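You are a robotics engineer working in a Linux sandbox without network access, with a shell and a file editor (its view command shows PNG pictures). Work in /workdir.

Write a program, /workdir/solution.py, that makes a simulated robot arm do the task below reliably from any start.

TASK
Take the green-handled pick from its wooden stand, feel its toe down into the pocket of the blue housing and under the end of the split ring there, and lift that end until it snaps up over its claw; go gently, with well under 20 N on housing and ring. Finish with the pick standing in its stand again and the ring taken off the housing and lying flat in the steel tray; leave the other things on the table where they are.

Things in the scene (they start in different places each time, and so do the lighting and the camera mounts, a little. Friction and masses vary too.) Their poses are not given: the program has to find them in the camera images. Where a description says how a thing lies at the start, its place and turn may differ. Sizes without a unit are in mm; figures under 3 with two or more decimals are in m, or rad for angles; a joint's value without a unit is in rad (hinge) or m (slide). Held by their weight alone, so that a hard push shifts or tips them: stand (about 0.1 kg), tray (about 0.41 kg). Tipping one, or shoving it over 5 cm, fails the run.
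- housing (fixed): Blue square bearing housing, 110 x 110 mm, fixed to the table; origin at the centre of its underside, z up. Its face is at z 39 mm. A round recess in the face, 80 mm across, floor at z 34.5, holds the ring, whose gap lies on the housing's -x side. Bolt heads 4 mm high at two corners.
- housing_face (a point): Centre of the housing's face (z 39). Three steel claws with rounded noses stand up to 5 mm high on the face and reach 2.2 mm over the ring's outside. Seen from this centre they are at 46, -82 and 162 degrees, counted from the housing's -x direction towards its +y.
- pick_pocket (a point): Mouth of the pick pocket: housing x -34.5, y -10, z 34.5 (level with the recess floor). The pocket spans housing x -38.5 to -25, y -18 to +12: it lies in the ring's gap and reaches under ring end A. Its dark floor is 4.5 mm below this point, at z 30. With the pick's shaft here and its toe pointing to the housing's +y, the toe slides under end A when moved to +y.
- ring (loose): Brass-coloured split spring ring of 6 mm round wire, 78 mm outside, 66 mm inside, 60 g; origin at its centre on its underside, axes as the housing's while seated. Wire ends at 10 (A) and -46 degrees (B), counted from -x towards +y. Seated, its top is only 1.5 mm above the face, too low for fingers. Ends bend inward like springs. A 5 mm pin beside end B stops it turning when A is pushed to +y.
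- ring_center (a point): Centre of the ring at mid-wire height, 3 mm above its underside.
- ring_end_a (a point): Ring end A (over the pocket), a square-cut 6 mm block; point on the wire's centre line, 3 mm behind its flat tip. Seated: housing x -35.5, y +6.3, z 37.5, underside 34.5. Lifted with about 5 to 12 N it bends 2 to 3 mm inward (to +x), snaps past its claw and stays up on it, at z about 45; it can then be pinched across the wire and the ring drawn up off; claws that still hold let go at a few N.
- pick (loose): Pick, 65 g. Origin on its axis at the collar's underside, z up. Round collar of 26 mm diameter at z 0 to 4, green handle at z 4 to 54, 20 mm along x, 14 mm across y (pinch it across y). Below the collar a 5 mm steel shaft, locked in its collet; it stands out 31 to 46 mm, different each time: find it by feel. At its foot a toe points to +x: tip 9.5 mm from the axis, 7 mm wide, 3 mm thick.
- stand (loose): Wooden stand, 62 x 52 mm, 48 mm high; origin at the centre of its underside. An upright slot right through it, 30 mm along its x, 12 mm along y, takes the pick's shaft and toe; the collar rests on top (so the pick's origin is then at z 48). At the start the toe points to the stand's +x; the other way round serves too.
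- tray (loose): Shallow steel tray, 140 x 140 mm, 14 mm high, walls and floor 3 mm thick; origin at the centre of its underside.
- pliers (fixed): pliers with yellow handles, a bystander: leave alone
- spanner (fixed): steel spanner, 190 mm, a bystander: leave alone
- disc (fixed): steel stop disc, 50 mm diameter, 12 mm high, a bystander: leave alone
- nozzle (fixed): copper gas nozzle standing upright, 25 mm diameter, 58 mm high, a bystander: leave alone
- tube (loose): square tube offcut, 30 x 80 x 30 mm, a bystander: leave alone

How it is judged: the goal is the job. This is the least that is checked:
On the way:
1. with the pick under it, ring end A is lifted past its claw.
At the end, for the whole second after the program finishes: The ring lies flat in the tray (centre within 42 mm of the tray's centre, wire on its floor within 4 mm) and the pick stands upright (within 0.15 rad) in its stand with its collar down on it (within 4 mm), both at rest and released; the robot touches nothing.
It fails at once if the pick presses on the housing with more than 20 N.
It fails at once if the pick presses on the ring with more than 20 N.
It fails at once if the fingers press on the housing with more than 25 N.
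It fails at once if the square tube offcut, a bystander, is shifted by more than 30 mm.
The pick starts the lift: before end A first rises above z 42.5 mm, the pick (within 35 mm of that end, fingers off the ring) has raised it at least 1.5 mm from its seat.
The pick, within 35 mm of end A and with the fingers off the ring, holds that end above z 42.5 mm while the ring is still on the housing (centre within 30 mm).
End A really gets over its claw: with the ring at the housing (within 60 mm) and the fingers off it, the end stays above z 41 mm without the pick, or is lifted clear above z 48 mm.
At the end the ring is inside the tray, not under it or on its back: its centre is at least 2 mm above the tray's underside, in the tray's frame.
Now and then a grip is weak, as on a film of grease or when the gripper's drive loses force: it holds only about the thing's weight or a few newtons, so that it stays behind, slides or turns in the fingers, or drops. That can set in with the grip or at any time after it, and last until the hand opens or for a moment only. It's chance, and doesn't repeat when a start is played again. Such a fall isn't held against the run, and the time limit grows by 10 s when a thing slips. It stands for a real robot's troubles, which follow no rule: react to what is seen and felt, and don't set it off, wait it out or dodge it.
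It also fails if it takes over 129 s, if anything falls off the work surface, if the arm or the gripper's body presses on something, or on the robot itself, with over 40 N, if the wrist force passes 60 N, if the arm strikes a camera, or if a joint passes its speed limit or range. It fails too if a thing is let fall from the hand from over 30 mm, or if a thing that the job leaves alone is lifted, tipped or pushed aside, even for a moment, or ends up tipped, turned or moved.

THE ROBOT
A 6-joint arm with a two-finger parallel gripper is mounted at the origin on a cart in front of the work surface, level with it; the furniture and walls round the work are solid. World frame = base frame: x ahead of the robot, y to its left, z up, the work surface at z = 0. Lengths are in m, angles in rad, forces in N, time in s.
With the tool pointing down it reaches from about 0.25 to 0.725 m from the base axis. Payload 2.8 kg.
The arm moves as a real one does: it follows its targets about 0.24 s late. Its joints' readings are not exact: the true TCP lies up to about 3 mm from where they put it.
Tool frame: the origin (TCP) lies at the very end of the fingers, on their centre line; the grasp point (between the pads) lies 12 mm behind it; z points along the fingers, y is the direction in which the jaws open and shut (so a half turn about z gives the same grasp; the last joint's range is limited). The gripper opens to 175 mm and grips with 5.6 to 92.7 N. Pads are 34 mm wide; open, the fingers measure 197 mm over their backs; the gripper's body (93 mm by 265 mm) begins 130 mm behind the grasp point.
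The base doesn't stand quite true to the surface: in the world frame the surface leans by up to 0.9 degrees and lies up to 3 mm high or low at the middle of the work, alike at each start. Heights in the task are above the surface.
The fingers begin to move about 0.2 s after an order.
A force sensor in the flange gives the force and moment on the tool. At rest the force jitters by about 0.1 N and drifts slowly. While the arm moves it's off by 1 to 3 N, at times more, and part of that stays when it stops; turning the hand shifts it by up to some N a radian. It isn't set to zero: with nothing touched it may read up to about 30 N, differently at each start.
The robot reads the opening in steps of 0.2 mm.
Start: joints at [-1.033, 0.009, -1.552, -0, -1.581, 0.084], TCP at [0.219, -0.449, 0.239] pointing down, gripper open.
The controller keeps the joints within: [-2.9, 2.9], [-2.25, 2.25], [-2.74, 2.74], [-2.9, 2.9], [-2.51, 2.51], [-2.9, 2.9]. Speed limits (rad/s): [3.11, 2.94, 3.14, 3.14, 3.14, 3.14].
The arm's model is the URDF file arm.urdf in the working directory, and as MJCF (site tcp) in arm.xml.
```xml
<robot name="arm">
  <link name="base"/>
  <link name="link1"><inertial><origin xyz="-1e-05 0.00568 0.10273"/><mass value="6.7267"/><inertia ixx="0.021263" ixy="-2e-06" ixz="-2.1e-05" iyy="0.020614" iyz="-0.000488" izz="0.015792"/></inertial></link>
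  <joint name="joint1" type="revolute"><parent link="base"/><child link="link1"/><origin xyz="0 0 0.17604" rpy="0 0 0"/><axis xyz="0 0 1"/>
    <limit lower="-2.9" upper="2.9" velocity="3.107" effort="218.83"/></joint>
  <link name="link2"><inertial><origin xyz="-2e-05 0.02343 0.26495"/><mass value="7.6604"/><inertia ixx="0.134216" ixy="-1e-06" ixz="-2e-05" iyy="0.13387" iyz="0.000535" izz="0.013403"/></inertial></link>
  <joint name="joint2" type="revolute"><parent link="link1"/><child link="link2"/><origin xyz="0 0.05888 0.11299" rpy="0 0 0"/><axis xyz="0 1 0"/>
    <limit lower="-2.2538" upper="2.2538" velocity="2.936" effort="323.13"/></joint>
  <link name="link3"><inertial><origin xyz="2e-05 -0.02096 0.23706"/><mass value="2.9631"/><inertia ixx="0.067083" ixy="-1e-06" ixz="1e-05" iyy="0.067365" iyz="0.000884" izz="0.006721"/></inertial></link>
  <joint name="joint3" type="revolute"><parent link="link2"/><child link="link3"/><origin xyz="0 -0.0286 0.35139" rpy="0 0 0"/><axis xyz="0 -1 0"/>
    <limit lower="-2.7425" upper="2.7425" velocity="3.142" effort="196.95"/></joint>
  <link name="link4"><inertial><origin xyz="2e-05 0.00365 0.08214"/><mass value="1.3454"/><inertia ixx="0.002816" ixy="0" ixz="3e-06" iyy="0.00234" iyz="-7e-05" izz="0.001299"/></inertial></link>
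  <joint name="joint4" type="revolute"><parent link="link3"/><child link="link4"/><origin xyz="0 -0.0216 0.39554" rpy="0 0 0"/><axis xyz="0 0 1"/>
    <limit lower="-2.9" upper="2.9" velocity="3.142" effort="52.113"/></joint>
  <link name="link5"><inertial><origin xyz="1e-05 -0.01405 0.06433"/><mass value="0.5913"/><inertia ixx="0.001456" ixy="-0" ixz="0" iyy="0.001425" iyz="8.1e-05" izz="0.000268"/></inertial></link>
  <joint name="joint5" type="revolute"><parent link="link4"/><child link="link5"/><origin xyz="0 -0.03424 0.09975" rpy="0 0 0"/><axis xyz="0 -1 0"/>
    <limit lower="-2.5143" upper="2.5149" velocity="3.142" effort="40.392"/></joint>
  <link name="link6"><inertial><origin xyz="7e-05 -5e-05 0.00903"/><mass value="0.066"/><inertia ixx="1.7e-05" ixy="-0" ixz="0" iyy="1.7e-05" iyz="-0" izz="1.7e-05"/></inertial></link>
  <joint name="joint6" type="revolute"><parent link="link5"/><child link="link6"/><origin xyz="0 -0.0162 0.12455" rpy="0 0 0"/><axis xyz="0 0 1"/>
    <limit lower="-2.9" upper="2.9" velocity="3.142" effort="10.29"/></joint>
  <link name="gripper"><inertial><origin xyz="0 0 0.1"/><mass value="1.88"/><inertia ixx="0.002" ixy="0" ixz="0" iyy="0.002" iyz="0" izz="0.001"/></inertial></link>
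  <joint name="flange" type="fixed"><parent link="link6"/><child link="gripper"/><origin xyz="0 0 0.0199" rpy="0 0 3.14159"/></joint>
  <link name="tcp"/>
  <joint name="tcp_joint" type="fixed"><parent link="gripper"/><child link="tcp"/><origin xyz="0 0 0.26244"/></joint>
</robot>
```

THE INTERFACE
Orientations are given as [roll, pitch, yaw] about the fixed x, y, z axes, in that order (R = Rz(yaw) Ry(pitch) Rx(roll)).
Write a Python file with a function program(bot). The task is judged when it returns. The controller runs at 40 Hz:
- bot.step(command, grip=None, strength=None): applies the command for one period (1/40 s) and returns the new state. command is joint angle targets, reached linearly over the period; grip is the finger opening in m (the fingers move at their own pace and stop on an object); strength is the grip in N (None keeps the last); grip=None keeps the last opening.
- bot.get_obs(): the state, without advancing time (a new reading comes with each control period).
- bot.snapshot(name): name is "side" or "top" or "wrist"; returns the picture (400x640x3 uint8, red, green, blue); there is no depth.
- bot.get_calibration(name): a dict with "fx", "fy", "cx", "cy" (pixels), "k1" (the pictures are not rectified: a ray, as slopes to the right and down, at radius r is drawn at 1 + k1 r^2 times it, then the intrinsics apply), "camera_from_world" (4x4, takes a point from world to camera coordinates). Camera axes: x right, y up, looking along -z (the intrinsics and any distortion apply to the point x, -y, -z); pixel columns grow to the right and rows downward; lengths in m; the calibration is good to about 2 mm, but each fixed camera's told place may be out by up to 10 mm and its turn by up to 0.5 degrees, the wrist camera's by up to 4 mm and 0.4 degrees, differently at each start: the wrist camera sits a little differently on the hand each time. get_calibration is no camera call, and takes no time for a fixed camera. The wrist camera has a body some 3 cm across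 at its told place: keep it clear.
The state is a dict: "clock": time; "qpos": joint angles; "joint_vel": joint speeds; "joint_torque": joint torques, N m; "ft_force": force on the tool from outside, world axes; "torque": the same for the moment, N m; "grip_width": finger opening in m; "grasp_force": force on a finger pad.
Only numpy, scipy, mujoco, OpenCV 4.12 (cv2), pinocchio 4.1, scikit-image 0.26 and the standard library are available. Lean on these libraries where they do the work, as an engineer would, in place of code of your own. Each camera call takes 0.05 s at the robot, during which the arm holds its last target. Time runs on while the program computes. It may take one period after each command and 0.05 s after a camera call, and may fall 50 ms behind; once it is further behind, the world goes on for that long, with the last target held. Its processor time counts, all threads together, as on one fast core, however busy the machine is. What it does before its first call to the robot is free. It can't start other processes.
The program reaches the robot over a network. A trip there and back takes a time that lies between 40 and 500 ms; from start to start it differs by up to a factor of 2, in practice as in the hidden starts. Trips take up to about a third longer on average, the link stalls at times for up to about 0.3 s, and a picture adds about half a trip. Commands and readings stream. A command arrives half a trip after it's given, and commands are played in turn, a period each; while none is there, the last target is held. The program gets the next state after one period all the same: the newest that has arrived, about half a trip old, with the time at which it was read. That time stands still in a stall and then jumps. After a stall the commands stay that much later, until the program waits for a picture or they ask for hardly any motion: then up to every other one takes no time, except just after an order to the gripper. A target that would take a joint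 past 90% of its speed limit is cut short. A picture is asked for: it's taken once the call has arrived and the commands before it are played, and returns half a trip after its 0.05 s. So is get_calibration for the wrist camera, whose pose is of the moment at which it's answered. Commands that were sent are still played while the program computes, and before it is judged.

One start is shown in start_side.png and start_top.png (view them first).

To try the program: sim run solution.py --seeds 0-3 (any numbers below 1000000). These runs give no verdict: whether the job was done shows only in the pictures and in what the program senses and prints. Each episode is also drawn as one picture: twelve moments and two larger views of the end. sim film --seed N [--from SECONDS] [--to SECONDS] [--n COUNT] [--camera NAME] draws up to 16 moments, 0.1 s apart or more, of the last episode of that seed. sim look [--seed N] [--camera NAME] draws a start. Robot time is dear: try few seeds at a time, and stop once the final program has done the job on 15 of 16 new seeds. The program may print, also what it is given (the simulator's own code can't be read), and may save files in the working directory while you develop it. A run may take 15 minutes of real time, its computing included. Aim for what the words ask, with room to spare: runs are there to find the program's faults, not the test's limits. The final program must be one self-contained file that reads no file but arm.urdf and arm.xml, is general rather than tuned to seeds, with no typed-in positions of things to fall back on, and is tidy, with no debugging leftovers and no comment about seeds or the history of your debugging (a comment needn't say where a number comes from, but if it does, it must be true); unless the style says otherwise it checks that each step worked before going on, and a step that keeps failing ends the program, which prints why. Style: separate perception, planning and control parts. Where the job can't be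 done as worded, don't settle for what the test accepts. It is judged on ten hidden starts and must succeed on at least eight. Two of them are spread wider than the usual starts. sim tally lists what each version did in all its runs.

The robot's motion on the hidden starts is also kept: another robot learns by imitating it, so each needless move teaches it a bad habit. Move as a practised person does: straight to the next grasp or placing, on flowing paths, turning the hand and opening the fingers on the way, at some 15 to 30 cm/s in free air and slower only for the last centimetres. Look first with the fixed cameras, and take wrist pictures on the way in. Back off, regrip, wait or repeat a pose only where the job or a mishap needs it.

View /workdir/start_side.png

View /workdir/start_top.png

```bash
cd /workdir; ls -la; cat arm.xml; sim --help; nproc; python -V
```

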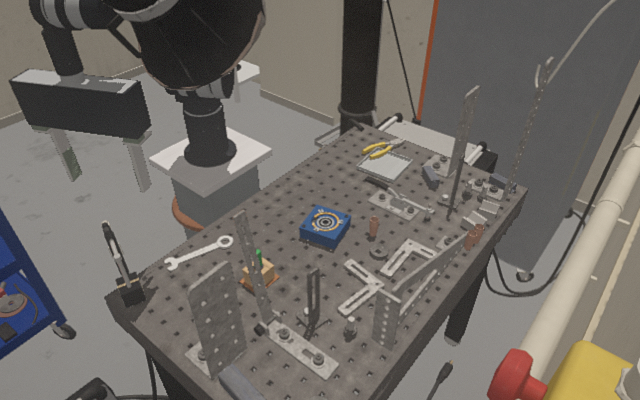

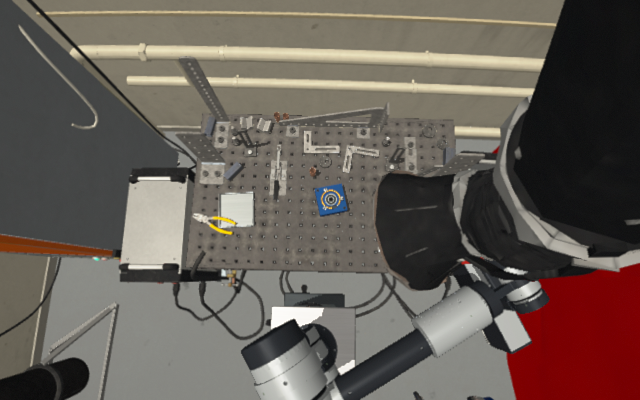

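```text
total 744
drwxr-xr-x  3 agent agent   4096 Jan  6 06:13 .
drwxr-xr-x 23 root  root    4096 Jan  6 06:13 ..
-rw-r--r--  1 agent agent   3052 Jan  1  1970 arm.urdf
-rw-r--r--  1 agent agent   2090 Jan  1  1970 arm.xml
drwxr-xr-x  2 agent agent   4096 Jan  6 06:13 pics
-rw-r--r--  1 agent agent 412698 Jan  1  1970 start_side.png
-rw-r--r--  1 agent agent 327019 Jan  1  1970 start_top.png
<mujoco model="arm">
  <compiler angle="radian" eulerseq="XYZ"/>
  <worldbody>
    <body name="link1" pos="0 0 0.17604" euler="0 0 0">
      <joint name="joint1" axis="0 0 1" range="-2.9 2.9" armature="7.01"/>
      <inertial pos="-1e-05 0.00568 0.10273" mass="6.7267" fullinertia="0.021263 0.020614 0.015792 -2e-06 -2.1e-05 -0.000488"/>
      <body name="link2" pos="0 0.05888 0.11299" euler="0 0 0">
        <joint name="joint2" axis="0 1 0" range="-2.2538 2.2538" armature="11.8"/>
        <inertial pos="-2e-05 0.02343 0.26495" mass="7.6604" fullinertia="0.134216 0.13387 0.013403 -1e-06 -2e-05 0.000535"/>
        <body name="link3" pos="0 -0.0286 0.35139" euler="0 0 0">
          <joint name="joint3" axis="0 -1 0" range="-2.7425 2.7425" armature="4.06"/>
          <inertial pos="2e-05 -0.02096 0.23706" mass="2.9631" fullinertia="0.067083 0.067365 0.006721 -1e-06 1e-05 0.000884"/>
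          <body name="link4" pos="0 -0.0216 0.39554" euler="0 0 0">
            <joint name="joint4" axis="0 0 1" range="-2.9 2.9" armature="0.266"/>
            <inertial pos="2e-05 0.00365 0.08214" mass="1.3454" fullinertia="0.002816 0.00234 0.001299 0 3e-06 -7e-05"/>
            <body name="link5" pos="0 -0.03424 0.09975" euler="0 0 0">
              <joint name="joint5" axis="0 -1 0" range="-2.5143 2.5149" armature="0.261"/>
              <inertial pos="1e-05 -0.01405 0.06433" mass="0.5913" fullinertia="0.001456 0.001425 0.000268 -0 0 8.1e-05"/>
              <body name="link6" pos="0 -0.0162 0.12455" euler="0 0 0">
                <joint name="joint6" axis="0 0 1" range="-2.9 2.9" armature="0.0325"/>
                <inertial pos="7e-05 -5e-05 0.00903" mass="0.066" fullinertia="1.7e-05 1.7e-05 1.7e-05 -0 0 -0"/>
                <body name="gripper" pos="0 0 0.0199" euler="0 0 3.14159">
                  <inertial pos="0 0 0.100" mass="1.88" diaginertia="0.002 0.002 0.001"/>
                  <site name="tcp" pos="0 0 0.26244"/>
                </body>
              </body>
            </body>
          </body>
        </body>
      </body>
    </body>
  </worldbody>
</mujoco>usage: sim [-h] {run,look,film,tally} ...

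positional arguments:
  {run,look,film,tally}

options:
  -h, --help            show this help message and exit
4
Python 3.13.15
```

```bash
cd /workdir; for c in run look film tally; do sim $c --help; done; ls pics; for s in 0 1 2 3; do sim look --seed $s; done; ls pics
```

```text
usage: sim run [-h] [--seeds SEEDS] [--film] program

positional arguments:
  program

options:
  -h, --help     show this help message and exit
  --seeds SEEDS
  --film
usage: sim look [-h] [--seed SEED] [--camera CAMERA]

options:
  -h, --help       show this help message and exit
  --seed SEED
  --camera CAMERA
usage: sim film [-h] [--seed SEED] [--from START] [--to STOP] [--n N]
                [--camera CAMERA]

options:
  -h, --help       show this help message and exit
  --seed SEED
  --from START
  --to STOP
  --n N
  --camera CAMERA
usage: sim tally [-h] [program]

positional arguments:
  program

options:
  -h, --help  show this help message and exit
picture: /workdir/pics/look_1.png
picture: /workdir/pics/look_2.png
picture: /workdir/pics/look_3.png
picture: /workdir/pics/look_4.png
look_1.png
look_2.png
look_3.png
look_4.png
```

```bash
cd /workdir; python -c "
import cv2
for i in range(1,5): print(cv2.imread(f'pics/look_{i}.png').shape)"; sim look --seed 0 --camera wrist; sim look --seed 0 --camera top
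```

View /workdir/pics/look_2.png

```text
(400, 640, 3)
(400, 640, 3)
(400, 640, 3)
(400, 640, 3)
picture: /workdir/pics/look_5.png
picture: /workdir/pics/look_6.png
```

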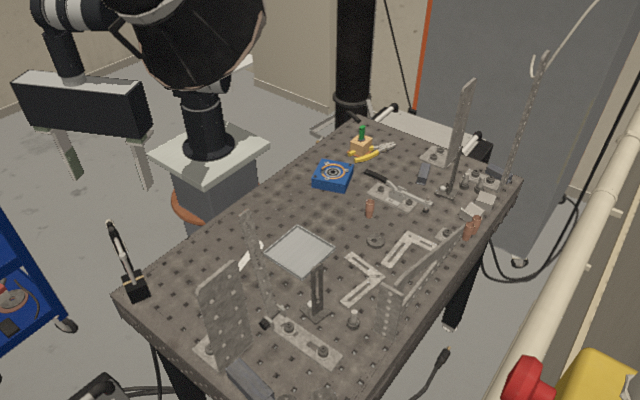

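```bash
cd /workdir; mkdir -p dev/looks; for s in $(seq 0 23); do for c in side top; do p=$(sim look --seed $s --camera $c | sed 's/picture: //'); mv $p dev/looks/${c}_$s.png; done; done
cat > dev/tile.py <<'E'
import cv2,numpy as np
def tile(ims,n):
    ims=list(ims)
    while len(ims)%n: ims.append(np.zeros_like(ims[0]))
    return np.vstack([np.hstack(ims[i:i+n]) for i in range(0,len(ims),n)])
if __name__=='__main__':
    cv2.imwrite('dev/t_top.png',tile([cv2.resize(cv2.imread(f'dev/looks/top_{s}.png')[90:300,150:490],None,fx=1.4,fy=1.4) for s in range(24)],4))
    cv2.imwrite('dev/t_side.png',tile([cv2.imread(f'dev/looks/side_{s}.png')[90:380,90:560] for s in range(24)],4))
E
python dev/tile.py
```

View /workdir/dev/t_top.png

View /workdir/dev/t_side.png

View /workdir/pics/look_5.png

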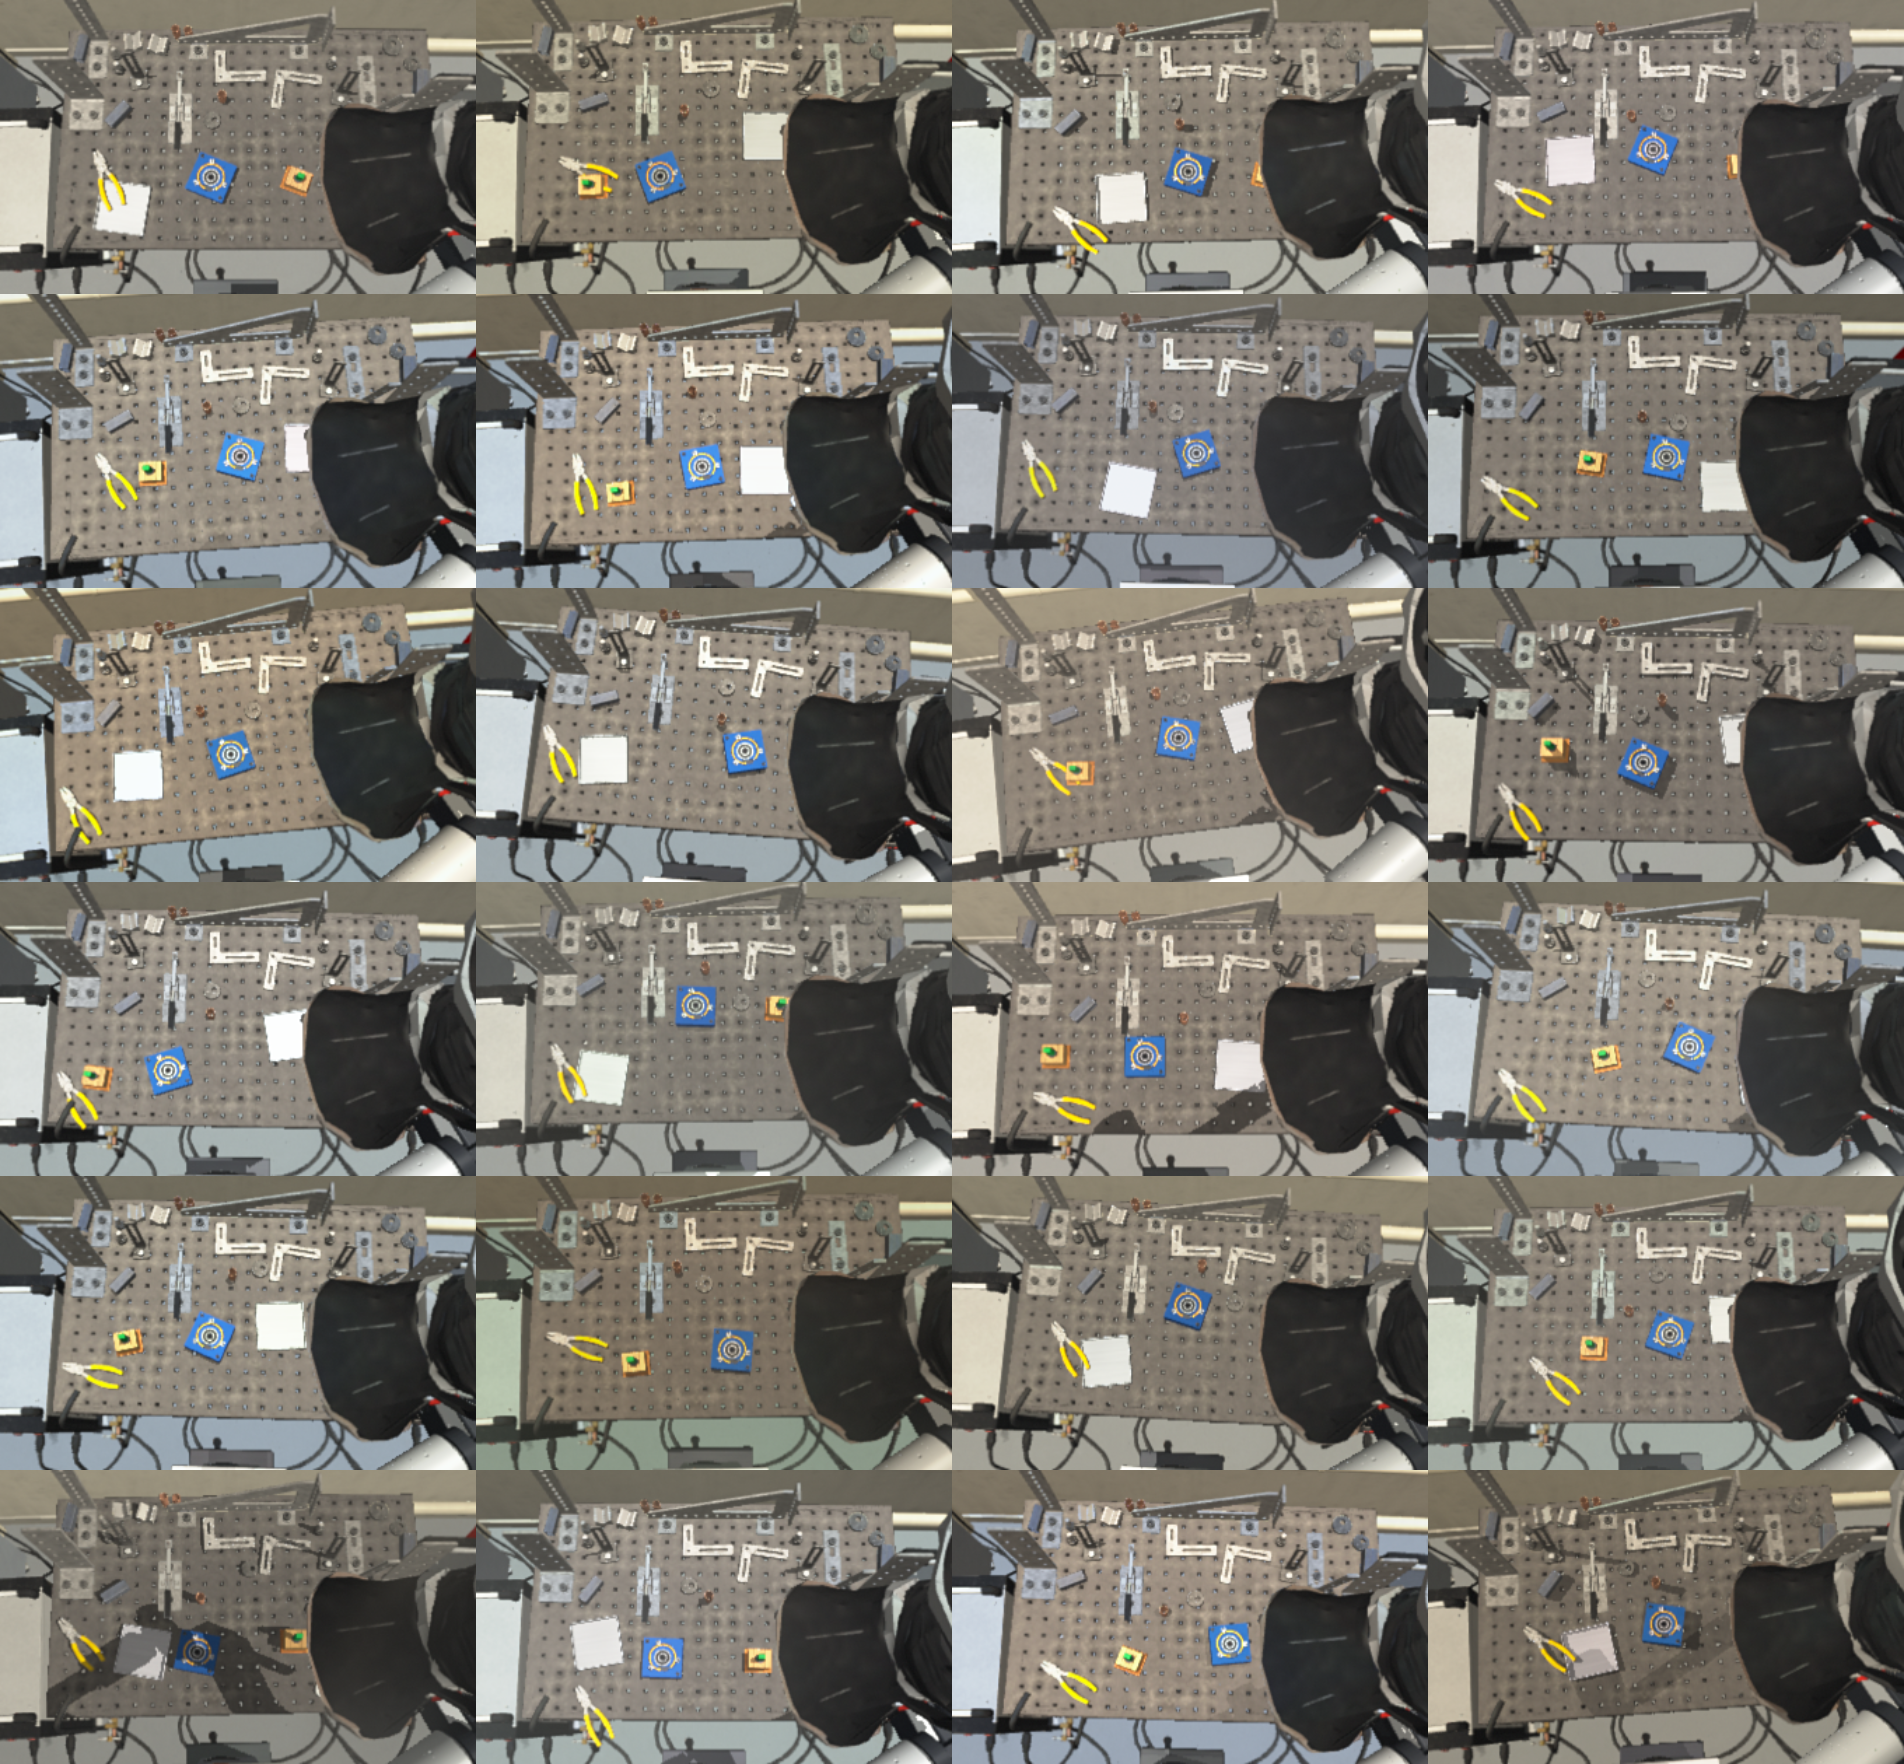

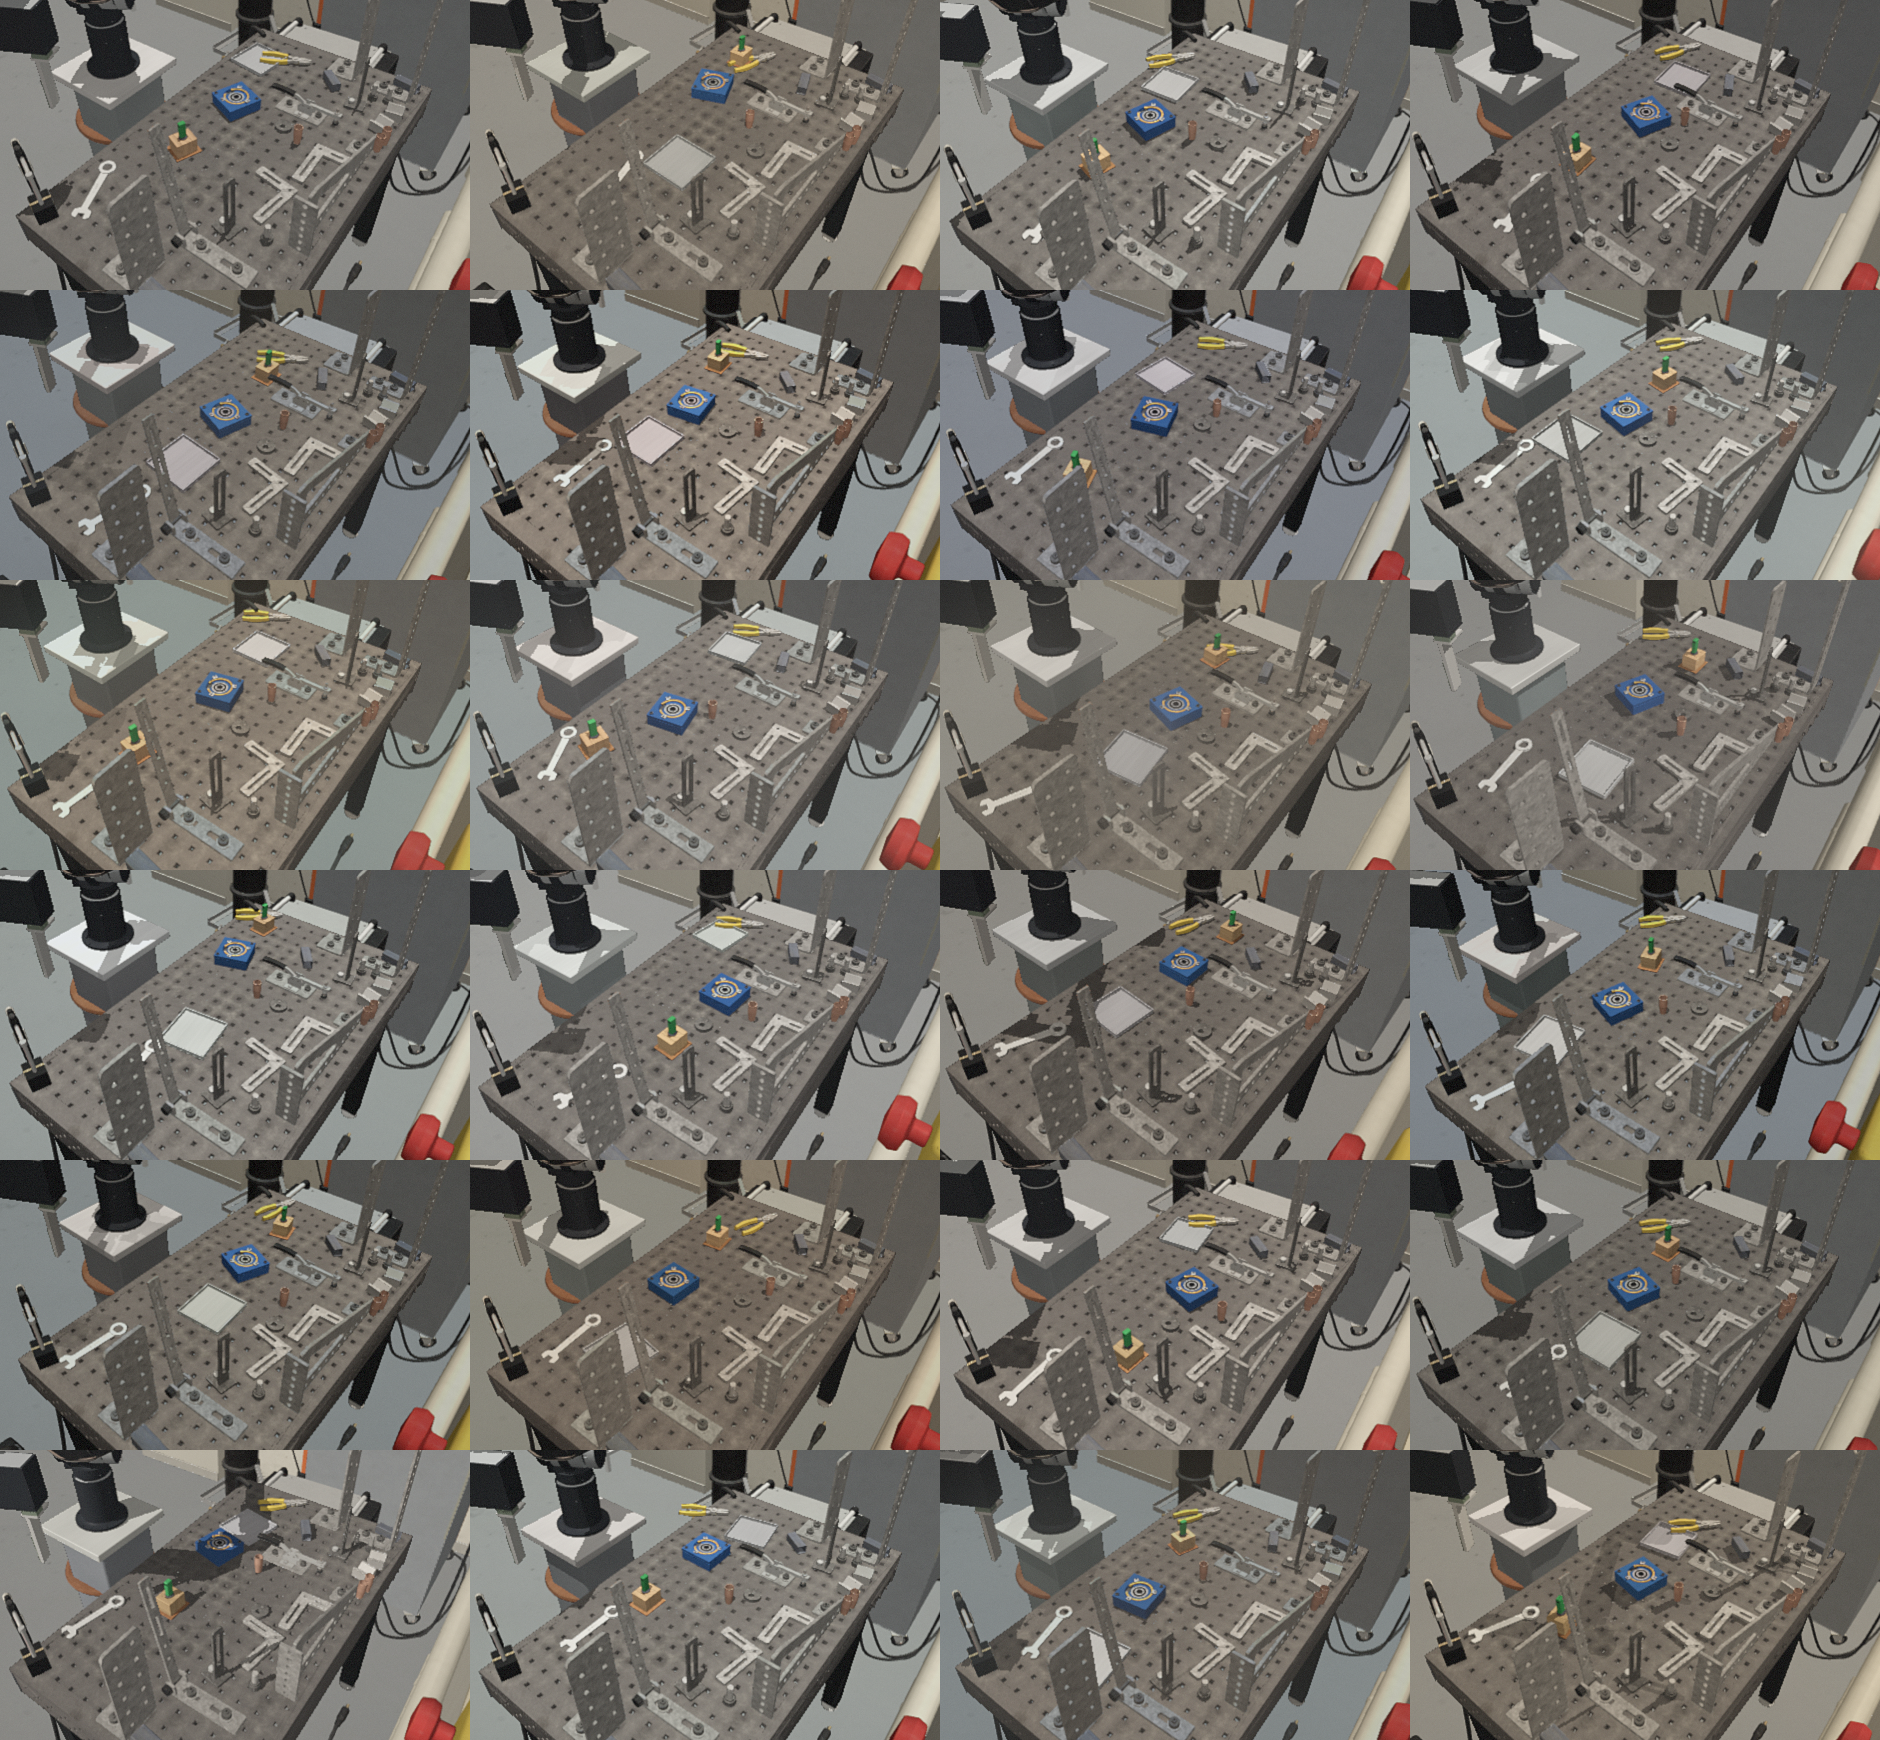

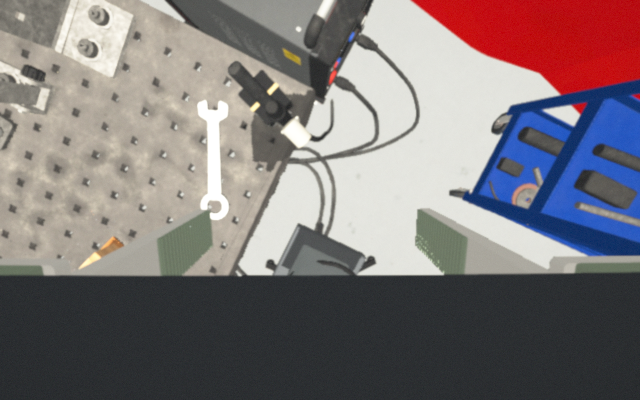

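```bash
cd /workdir; mkdir -p dev/data; cat > dev/p0.py <<'E'
import numpy as np, pickle, time, mujoco
def program(bot):
    np.set_printoptions(precision=4,suppress=True)
    o=bot.get_obs(); print(o)
    d={}
    for n in ['side','top','wrist']:
        d[n]=(bot.snapshot(n),bot.get_calibration(n)); print(n,d[n][1],bot.get_obs()['clock'])
        print(np.linalg.inv(d[n][1]['camera_from_world']))
    m=mujoco.MjModel.from_xml_path('arm.xml');D=mujoco.MjData(m);D.qpos[:]=o['qpos'];mujoco.mj_kinematics(m,D)
    T=np.eye(4);T[:3,:3]=D.site_xmat[0].reshape(3,3);T[:3,3]=D.site_xpos[0];print(T)
    print(np.linalg.inv(T)@np.linalg.inv(d['wrist'][1]['camera_from_world']))
    for i in range(10):
        o=bot.step(o['qpos'] if i==0 else q); q=o['qpos'] if i==0 else q; print(o['clock'],o['ft_force'],o['qpos'])
    pickle.dump(d,open(f'dev/data/p0_{int(time.time()*10)}.pkl','wb'))
E
sim run dev/p0.py --seeds 0-1; ls dev/data
```

```text
seed 0: ran (3.35 s)
  peaks (forces smoothed over 0.04 s; joint_speed as a share of its limit): {'wrist_N': 0.04, 'joint_speed': 0.0}
  printed:
    {'clock': 0.0, 'qpos': array([-1.0334,  0.0089, -1.5523,  0.0001, -1.5809,  0.0836]), 'joint_vel': array([ 0.0009, -0.0006, -0.0014, -0.0011, -0.0017, -0.0001]), 'joint_torque': array([ -0.1568, -26.0587,  31.417 ,  -1.6165,  -0.0214,   0.0144]), 'ft_force': array([  4.9153,   9.1845, -15.3673]), 'torque': array([ 0.2857, -0.0237,  0.0779]), 'grasp_force': 0.0, 'grip_width': 0.174995}
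    side {'fx': 458.2276515600648, 'fy': 458.2276515600648, 'cx': 317.9322948660629, 'cy': 202.26164219367666, 'k1': -0.012481212220152832, 'camera_from_world': array([[ 0.8008,  0.5988, -0.0099, -0.3998],
           [-0.3812,  0.5223,  0.7628,  0.1654],
           [ 0.462 , -0.6071,  0.6465, -1.6049],
           [ 0.    ,  0.    ,  0.    ,  1.    ]])} 0.3167
    [[ 0.8008 -0.3812  0.462   1.1247]
     [ 0.5988  0.5223 -0.6071 -0.8213]
     [-0.0099  0.7628  0.6465  0.9075]
     [ 0.      0.      0.      1.    ]]
    top {'fx': 342.00558463227287, 'fy': 342.00558463227287, 'cx': 318.4323432974253, 'cy': 199.2561908122283, 'k1': -0.04497875664899807, 'camera_from_world': array([[-0.0073, -1.    , -0.0031,  0.0004],
           [ 0.9773, -0.0078,  0.2116, -0.5491],
           [-0.2116, -0.0015,  0.9773, -1.2586],
           [ 0.    ,  0.    ,  0.    ,  1.    ]])} 0.8
    [[-0.0073  0.9773 -0.2116  0.2703]
     [-1.     -0.0078 -0.0015 -0.0058]
     [-0.0031  0.2116  0.9773  1.3463]
     [ 0.      0.      0.      1.    ]]
    wrist {'fx': 291.27777520223503, 'fy': 291.27777520223503, 'cx': 317.85848206765365, 'cy': 200.72102841448833, 'k1': -0.018001975609938086, 'camera_from_world': array([[-0.8982, -0.4396,  0.0006, -0.0057],
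           [ 0.4319, -0.8828, -0.1849, -0.4679],
           [ 0.0818, -0.1658,  0.9828, -0.5797],
           [ 0.    ,  0.    ,  0.    ,  1.    ]])} 1.5333
    [[-0.8982  0.4319  0.0818  0.2444]
     [-0.4396 -0.8828 -0.1658 -0.5117]
     [ 0.0006 -0.1849  0.9828  0.4832]
     [ 0.      0.      0.      1.    ]]
    [[ 0.4384 -0.8988 -0.0002  0.2192]
     [-0.8988 -0.4384  0.0005 -0.4493]
     [-0.0006 -0.0001 -1.      0.2382]
     [ 0.      0.      0.      1.    ]]
    [[ 0.0014  0.9829  0.1843  0.067 ]
     [ 1.     -0.0012 -0.0009  0.0047]
     [-0.0007  0.1843 -0.9829 -0.245 ]
     [ 0.      0.      0.      1.    ]]
    1.5583 [  4.7889   8.9455 -15.6009] [-1.0334  0.0089 -1.5522  0.0001 -1.5809  0.0836]
    1.5833 [  5.1939   9.2636 -15.2733] [-1.0334  0.0089 -1.5522  0.0001 -1.5809  0.0836]
    1.6083 [  5.0043   9.1627 -15.2445] [-1.0334  0.0089 -1.5522  0.0001 -1.5809  0.0836]
    1.6417 [  5.1132   8.8312 -15.2688] [-1.0334  0.0089 -1.5522  0.0001 -1.5809  0.0836]
    1.6667 [  5.1189   9.1228 -15.3878] [-1.0334  0.0089 -1.5522  0.0001 -1.5809  0.0836]
    1.6917 [  4.9742   9.1037 -15.6208] [-1.0334  0.0089 -1.5522  0.0001 -1.5809  0.0836]
    1.7167 [  5.1883   9.2828 -15.27  ] [-1.0334  0.0089 -1.5522  0.0001 -1.5809  0.0836]
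    1.7167 [  5.1883   9.2828 -15.27  ] [-1.0334  0.0089 -1.5522  0.0001 -1.5809  0.0836]
    1.7417 [  4.8452   9.122  -15.0433] [-1.0334  0.0089 -1.5522  0.0001 -1.5809  0.0836]
    1.7667 [  5.0245   8.8992 -15.4098] [-1.0334  0.0089 -1.5522  0.0001 -1.5809  0.0836]
seed 1: ran (3.07 s)
  peaks (forces smoothed over 0.04 s; joint_speed as a share of its limit): {'wrist_N': 0.04, 'joint_speed': 0.0}
  printed:
    {'clock': 0.0, 'qpos': array([-1.0334,  0.0089, -1.5523,  0.0001, -1.5809,  0.0836]), 'joint_vel': array([-0.0005,  0.0004, -0.0011, -0.0004,  0.0022,  0.0016]), 'joint_torque': array([ -0.149 , -26.1056,  31.4348,  -1.6112,   0.0182,   0.0334]), 'ft_force': array([ 1.2952, -8.9431, -3.9677]), 'torque': array([ 0.0255,  0.0088, -0.0015]), 'grasp_force': 0.0, 'grip_width': 0.174995}
    side {'fx': 458.2276515600648, 'fy': 458.2276515600648, 'cx': 317.9322948660629, 'cy': 202.26164219367666, 'k1': -0.012481212220152832, 'camera_from_world': array([[ 0.7867,  0.6174, -0.0037, -0.3908],
           [-0.4094,  0.5261,  0.7454,  0.2032],
           [ 0.4621, -0.5849,  0.6666, -1.6264],
           [ 0.    ,  0.    ,  0.    ,  1.    ]])} 0.275
    [[ 0.7867 -0.4094  0.4621  1.1422]
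     [ 0.6174  0.5261 -0.5849 -0.8168]
     [-0.0037  0.7454  0.6666  0.9313]
     [ 0.      0.      0.      1.    ]]
    top {'fx': 342.00558463227287, 'fy': 342.00558463227287, 'cx': 318.4323432974253, 'cy': 199.2561908122283, 'k1': -0.04497875664899807, 'camera_from_world': array([[-0.0188, -0.9998, -0.0033, -0.0056],
           [ 0.982 , -0.0191,  0.188 , -0.5123],
           [-0.188 ,  0.0003,  0.9822, -1.2648],
           [ 0.    ,  0.    ,  0.    ,  1.    ]])} 0.625
    [[-0.0188  0.982  -0.188   0.2652]
     [-0.9998 -0.0191  0.0003 -0.015 ]
     [-0.0033  0.188   0.9822  1.3386]
     [ 0.      0.      0.      1.    ]]
    wrist {'fx': 291.27777520223503, 'fy': 291.27777520223503, 'cx': 317.85848206765365, 'cy': 200.72102841448833, 'k1': -0.018001975609938086, 'camera_from_world': array([[-0.8982, -0.4396,  0.0006, -0.0057],
           [ 0.4319, -0.8828, -0.1849, -0.4679],
           [ 0.0818, -0.1658,  0.9828, -0.5797],
           [ 0.    ,  0.    ,  0.    ,  1.    ]])} 1.2667
    [[-0.8982  0.4319  0.0818  0.2444]
     [-0.4396 -0.8828 -0.1658 -0.5117]
     [ 0.0006 -0.1849  0.9828  0.4832]
     [ 0.      0.      0.      1.    ]]
    [[ 0.4384 -0.8988 -0.0002  0.2192]
     [-0.8988 -0.4384  0.0006 -0.4493]
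     [-0.0006 -0.0001 -1.      0.2382]
     [ 0.      0.      0.      1.    ]]
    [[ 0.0014  0.9829  0.1843  0.067 ]
     [ 1.     -0.0012 -0.0009  0.0047]
     [-0.0007  0.1843 -0.9829 -0.245 ]
     [ 0.      0.      0.      1.    ]]
    1.2917 [ 1.2335 -8.5894 -3.6823] [-1.0334  0.0089 -1.5522  0.0001 -1.5809  0.0836]
    1.3167 [ 1.2107 -9.0245 -3.9677] [-1.0334  0.0089 -1.5522  0.0001 -1.5809  0.0836]
    1.3417 [ 1.2479 -8.9507 -3.7674] [-1.0334  0.0089 -1.5522  0.0001 -1.5809  0.0836]
    1.35 [ 1.3161 -9.1318 -3.9924] [-1.0334  0.0089 -1.5522  0.0001 -1.5809  0.0836]
    1.35 [ 1.3161 -9.1318 -3.9924] [-1.0334  0.0089 -1.5522  0.0001 -1.5809  0.0836]
    1.375 [ 1.0957 -8.739  -3.9316] [-1.0334  0.0089 -1.5522  0.0001 -1.5809  0.0836]
    1.4 [ 1.1241 -9.0029 -3.7252] [-1.0334  0.0089 -1.5522  0.0001 -1.5809  0.0836]
    1.425 [ 1.2815 -8.8704 -3.9233] [-1.0334  0.0089 -1.5522  0.0001 -1.5809  0.0836]
    1.4667 [ 1.3993 -8.7051 -3.8674] [-1.0334  0.0089 -1.5522  0.0001 -1.5809  0.0836]
    1.525 [ 1.4159 -8.9223 -3.9273] [-1.0334  0.0089 -1.5522  0.0001 -1.5809  0.0836]
seed 0 drawn, picture: /workdir/pics/film_2_0.png
seed 1 drawn, picture: /workdir/pics/film_2_1.png
2 run
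p0_17992162823.pkl
p0_17992162828.pkl
```

```bash
cd /workdir; python -c "
import pickle,glob,cv2
d=pickle.load(open(sorted(glob.glob('dev/data/p0*'))[0],'rb'))
import numpy as np
cv2.imwrite('dev/v.png',np.vstack([cv2.resize(d[n][0][...,::-1],None,fx=2.5,fy=2.5,interpolation=cv2.INTER_CUBIC) for n in ['side','top']]))"
```

View /workdir/dev/v.png

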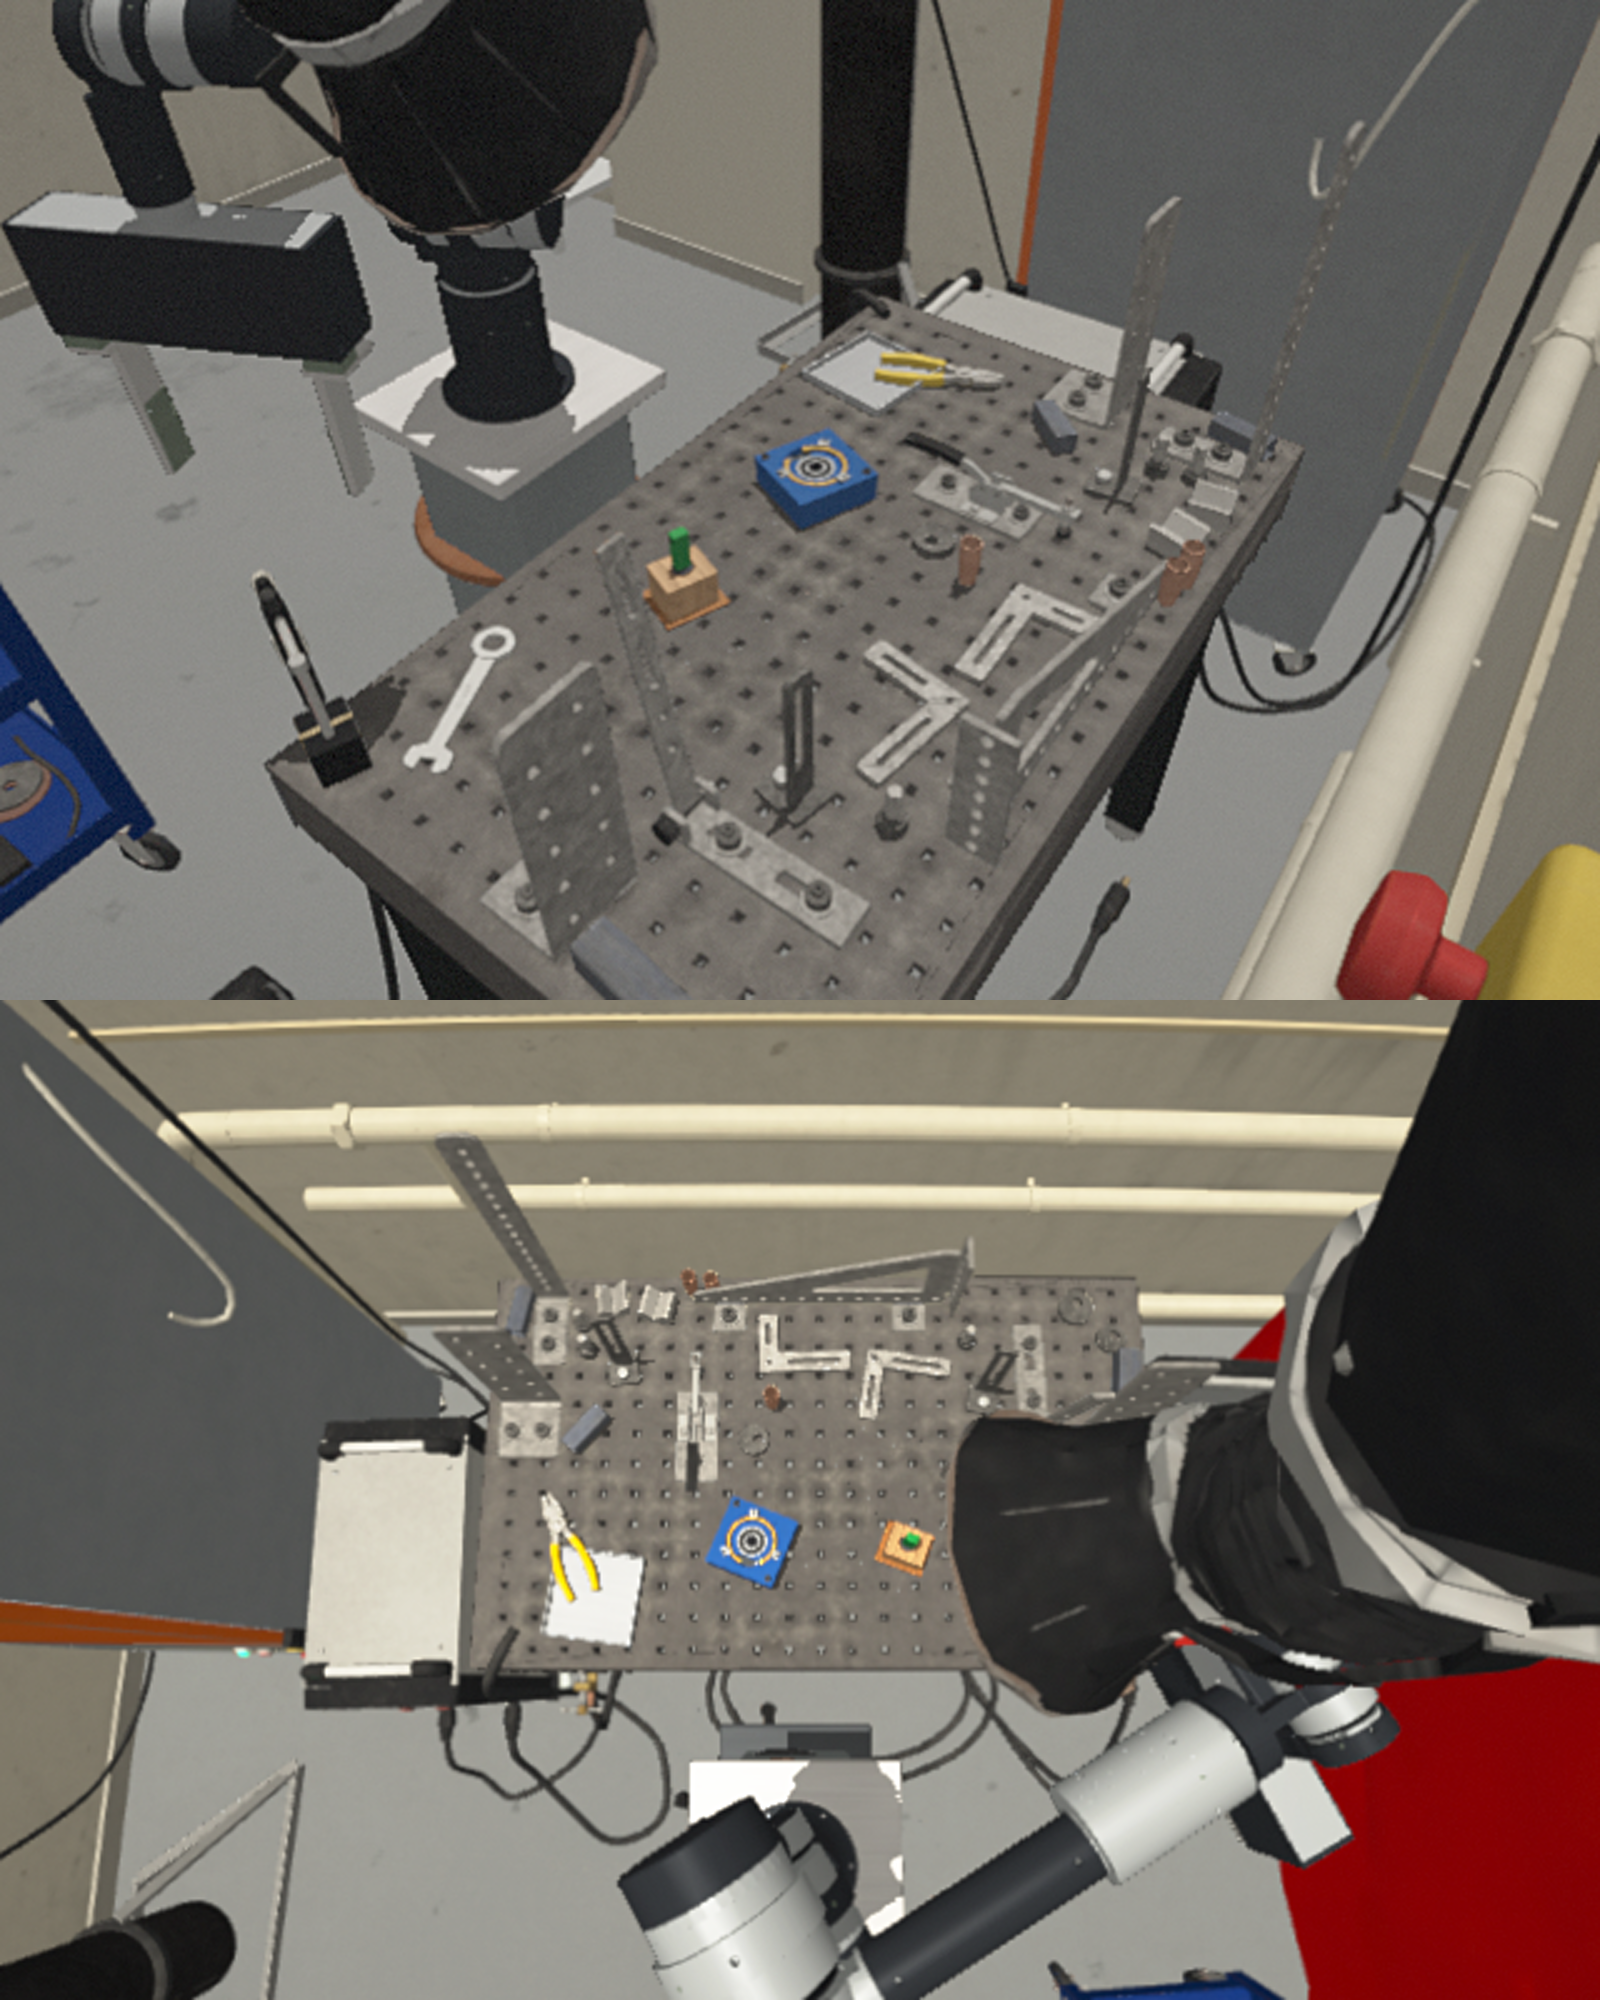

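```bash
cd /workdir; cat > dev/tri.py <<'E'
import pickle,glob,numpy as np
np.set_printoptions(precision=3,suppress=True)
d=pickle.load(open(sorted(glob.glob('dev/data/p0*'))[0],'rb'))
def ray(n,u,v):
    c=d[n][1];T=np.linalg.inv(c['camera_from_world']);x=(u-c['cx'])/c['fx'];y=(v-c['cy'])/c['fy']
    s=1/(1+c['k1']*(x*x+y*y));r=T[:3,:3]@[x*s,-y*s,-1];return T[:3,3],r/np.linalg.norm(r)
def tri(a,b):
    o1,r1=ray('side',a[0]/2.5,a[1]/2.5);o2,r2=ray('top',b[0]/2.5,(b[1]-1000)/2.5)
    t=np.linalg.lstsq(np.c_[r1,-r2],o2-o1,rcond=None)[0];return (o1+t[0]*r1),np.linalg.norm(o1+t[0]*r1-o2-t[1]*r2)
S=[(335,150),(380,215),(440,232),(520,220),(600,160),(655,50)]
T=[(1130,1690),(1070,1712),(1000,1670),(955,1580),(955,1480),(975,1420),(1060,1425)]
for a in S:
    for b in T:
        p,e=tri(a,b)
        if e<0.015: print(a,b,p,round(e,3))
print('strip',tri((610,540),(1160,1360)),'plate',tri((1175,200),(440,1335)))
for nm,n,u,v,z in [('plate','side',550,950,0),('plate','side',635,885,0),('strip','side',685,810,0),('torch','side',340,770,0),('clamp','side',800,810,0),('corner','side',270,765,0),('corner','side',880,300,0),('corner','side',1303,450,0),('stand','side',682,565,.048),('hous','side',816,467,.039),('lplate','side',1110,425,0),('toggle','side',910,440,0.05)]:
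    o,r=ray(n,u/2.5,v/2.5);print(nm,o+r*(z-o[2])/r[2])
E
python dev/tri.py
```

```text
(335, 150) (1130, 1690) [ 0.263 -0.317  0.521] 0.004
(380, 215) (1070, 1712) [ 0.243 -0.279  0.442] 0.008
(600, 160) (1060, 1425) [ 0.517 -0.256  0.554] 0.006
(655, 50) (975, 1420) [ 0.499 -0.169  0.608] 0.003
strip (array([ 0.664, -0.428,  0.377]), np.float64(0.024347109129705096)) plate (array([0.72 , 0.464, 0.302]), np.float64(0.00013832826091923257))
plate [ 0.657 -0.555  0.   ]
plate [ 0.673 -0.467  0.   ]
strip [ 0.657 -0.382  0.   ]
torch [ 0.357 -0.547  0.   ]
clamp [ 0.743 -0.318  0.   ]
corner [ 0.297 -0.584  0.   ]
corner [0.287 0.504 0.   ]
corner [ 0.941  0.508 -0.   ]
stand [ 0.471 -0.168  0.048]
hous [0.481 0.068 0.039]
lplate [0.716 0.411 0.   ]
toggle [0.552 0.169 0.05 ]
```

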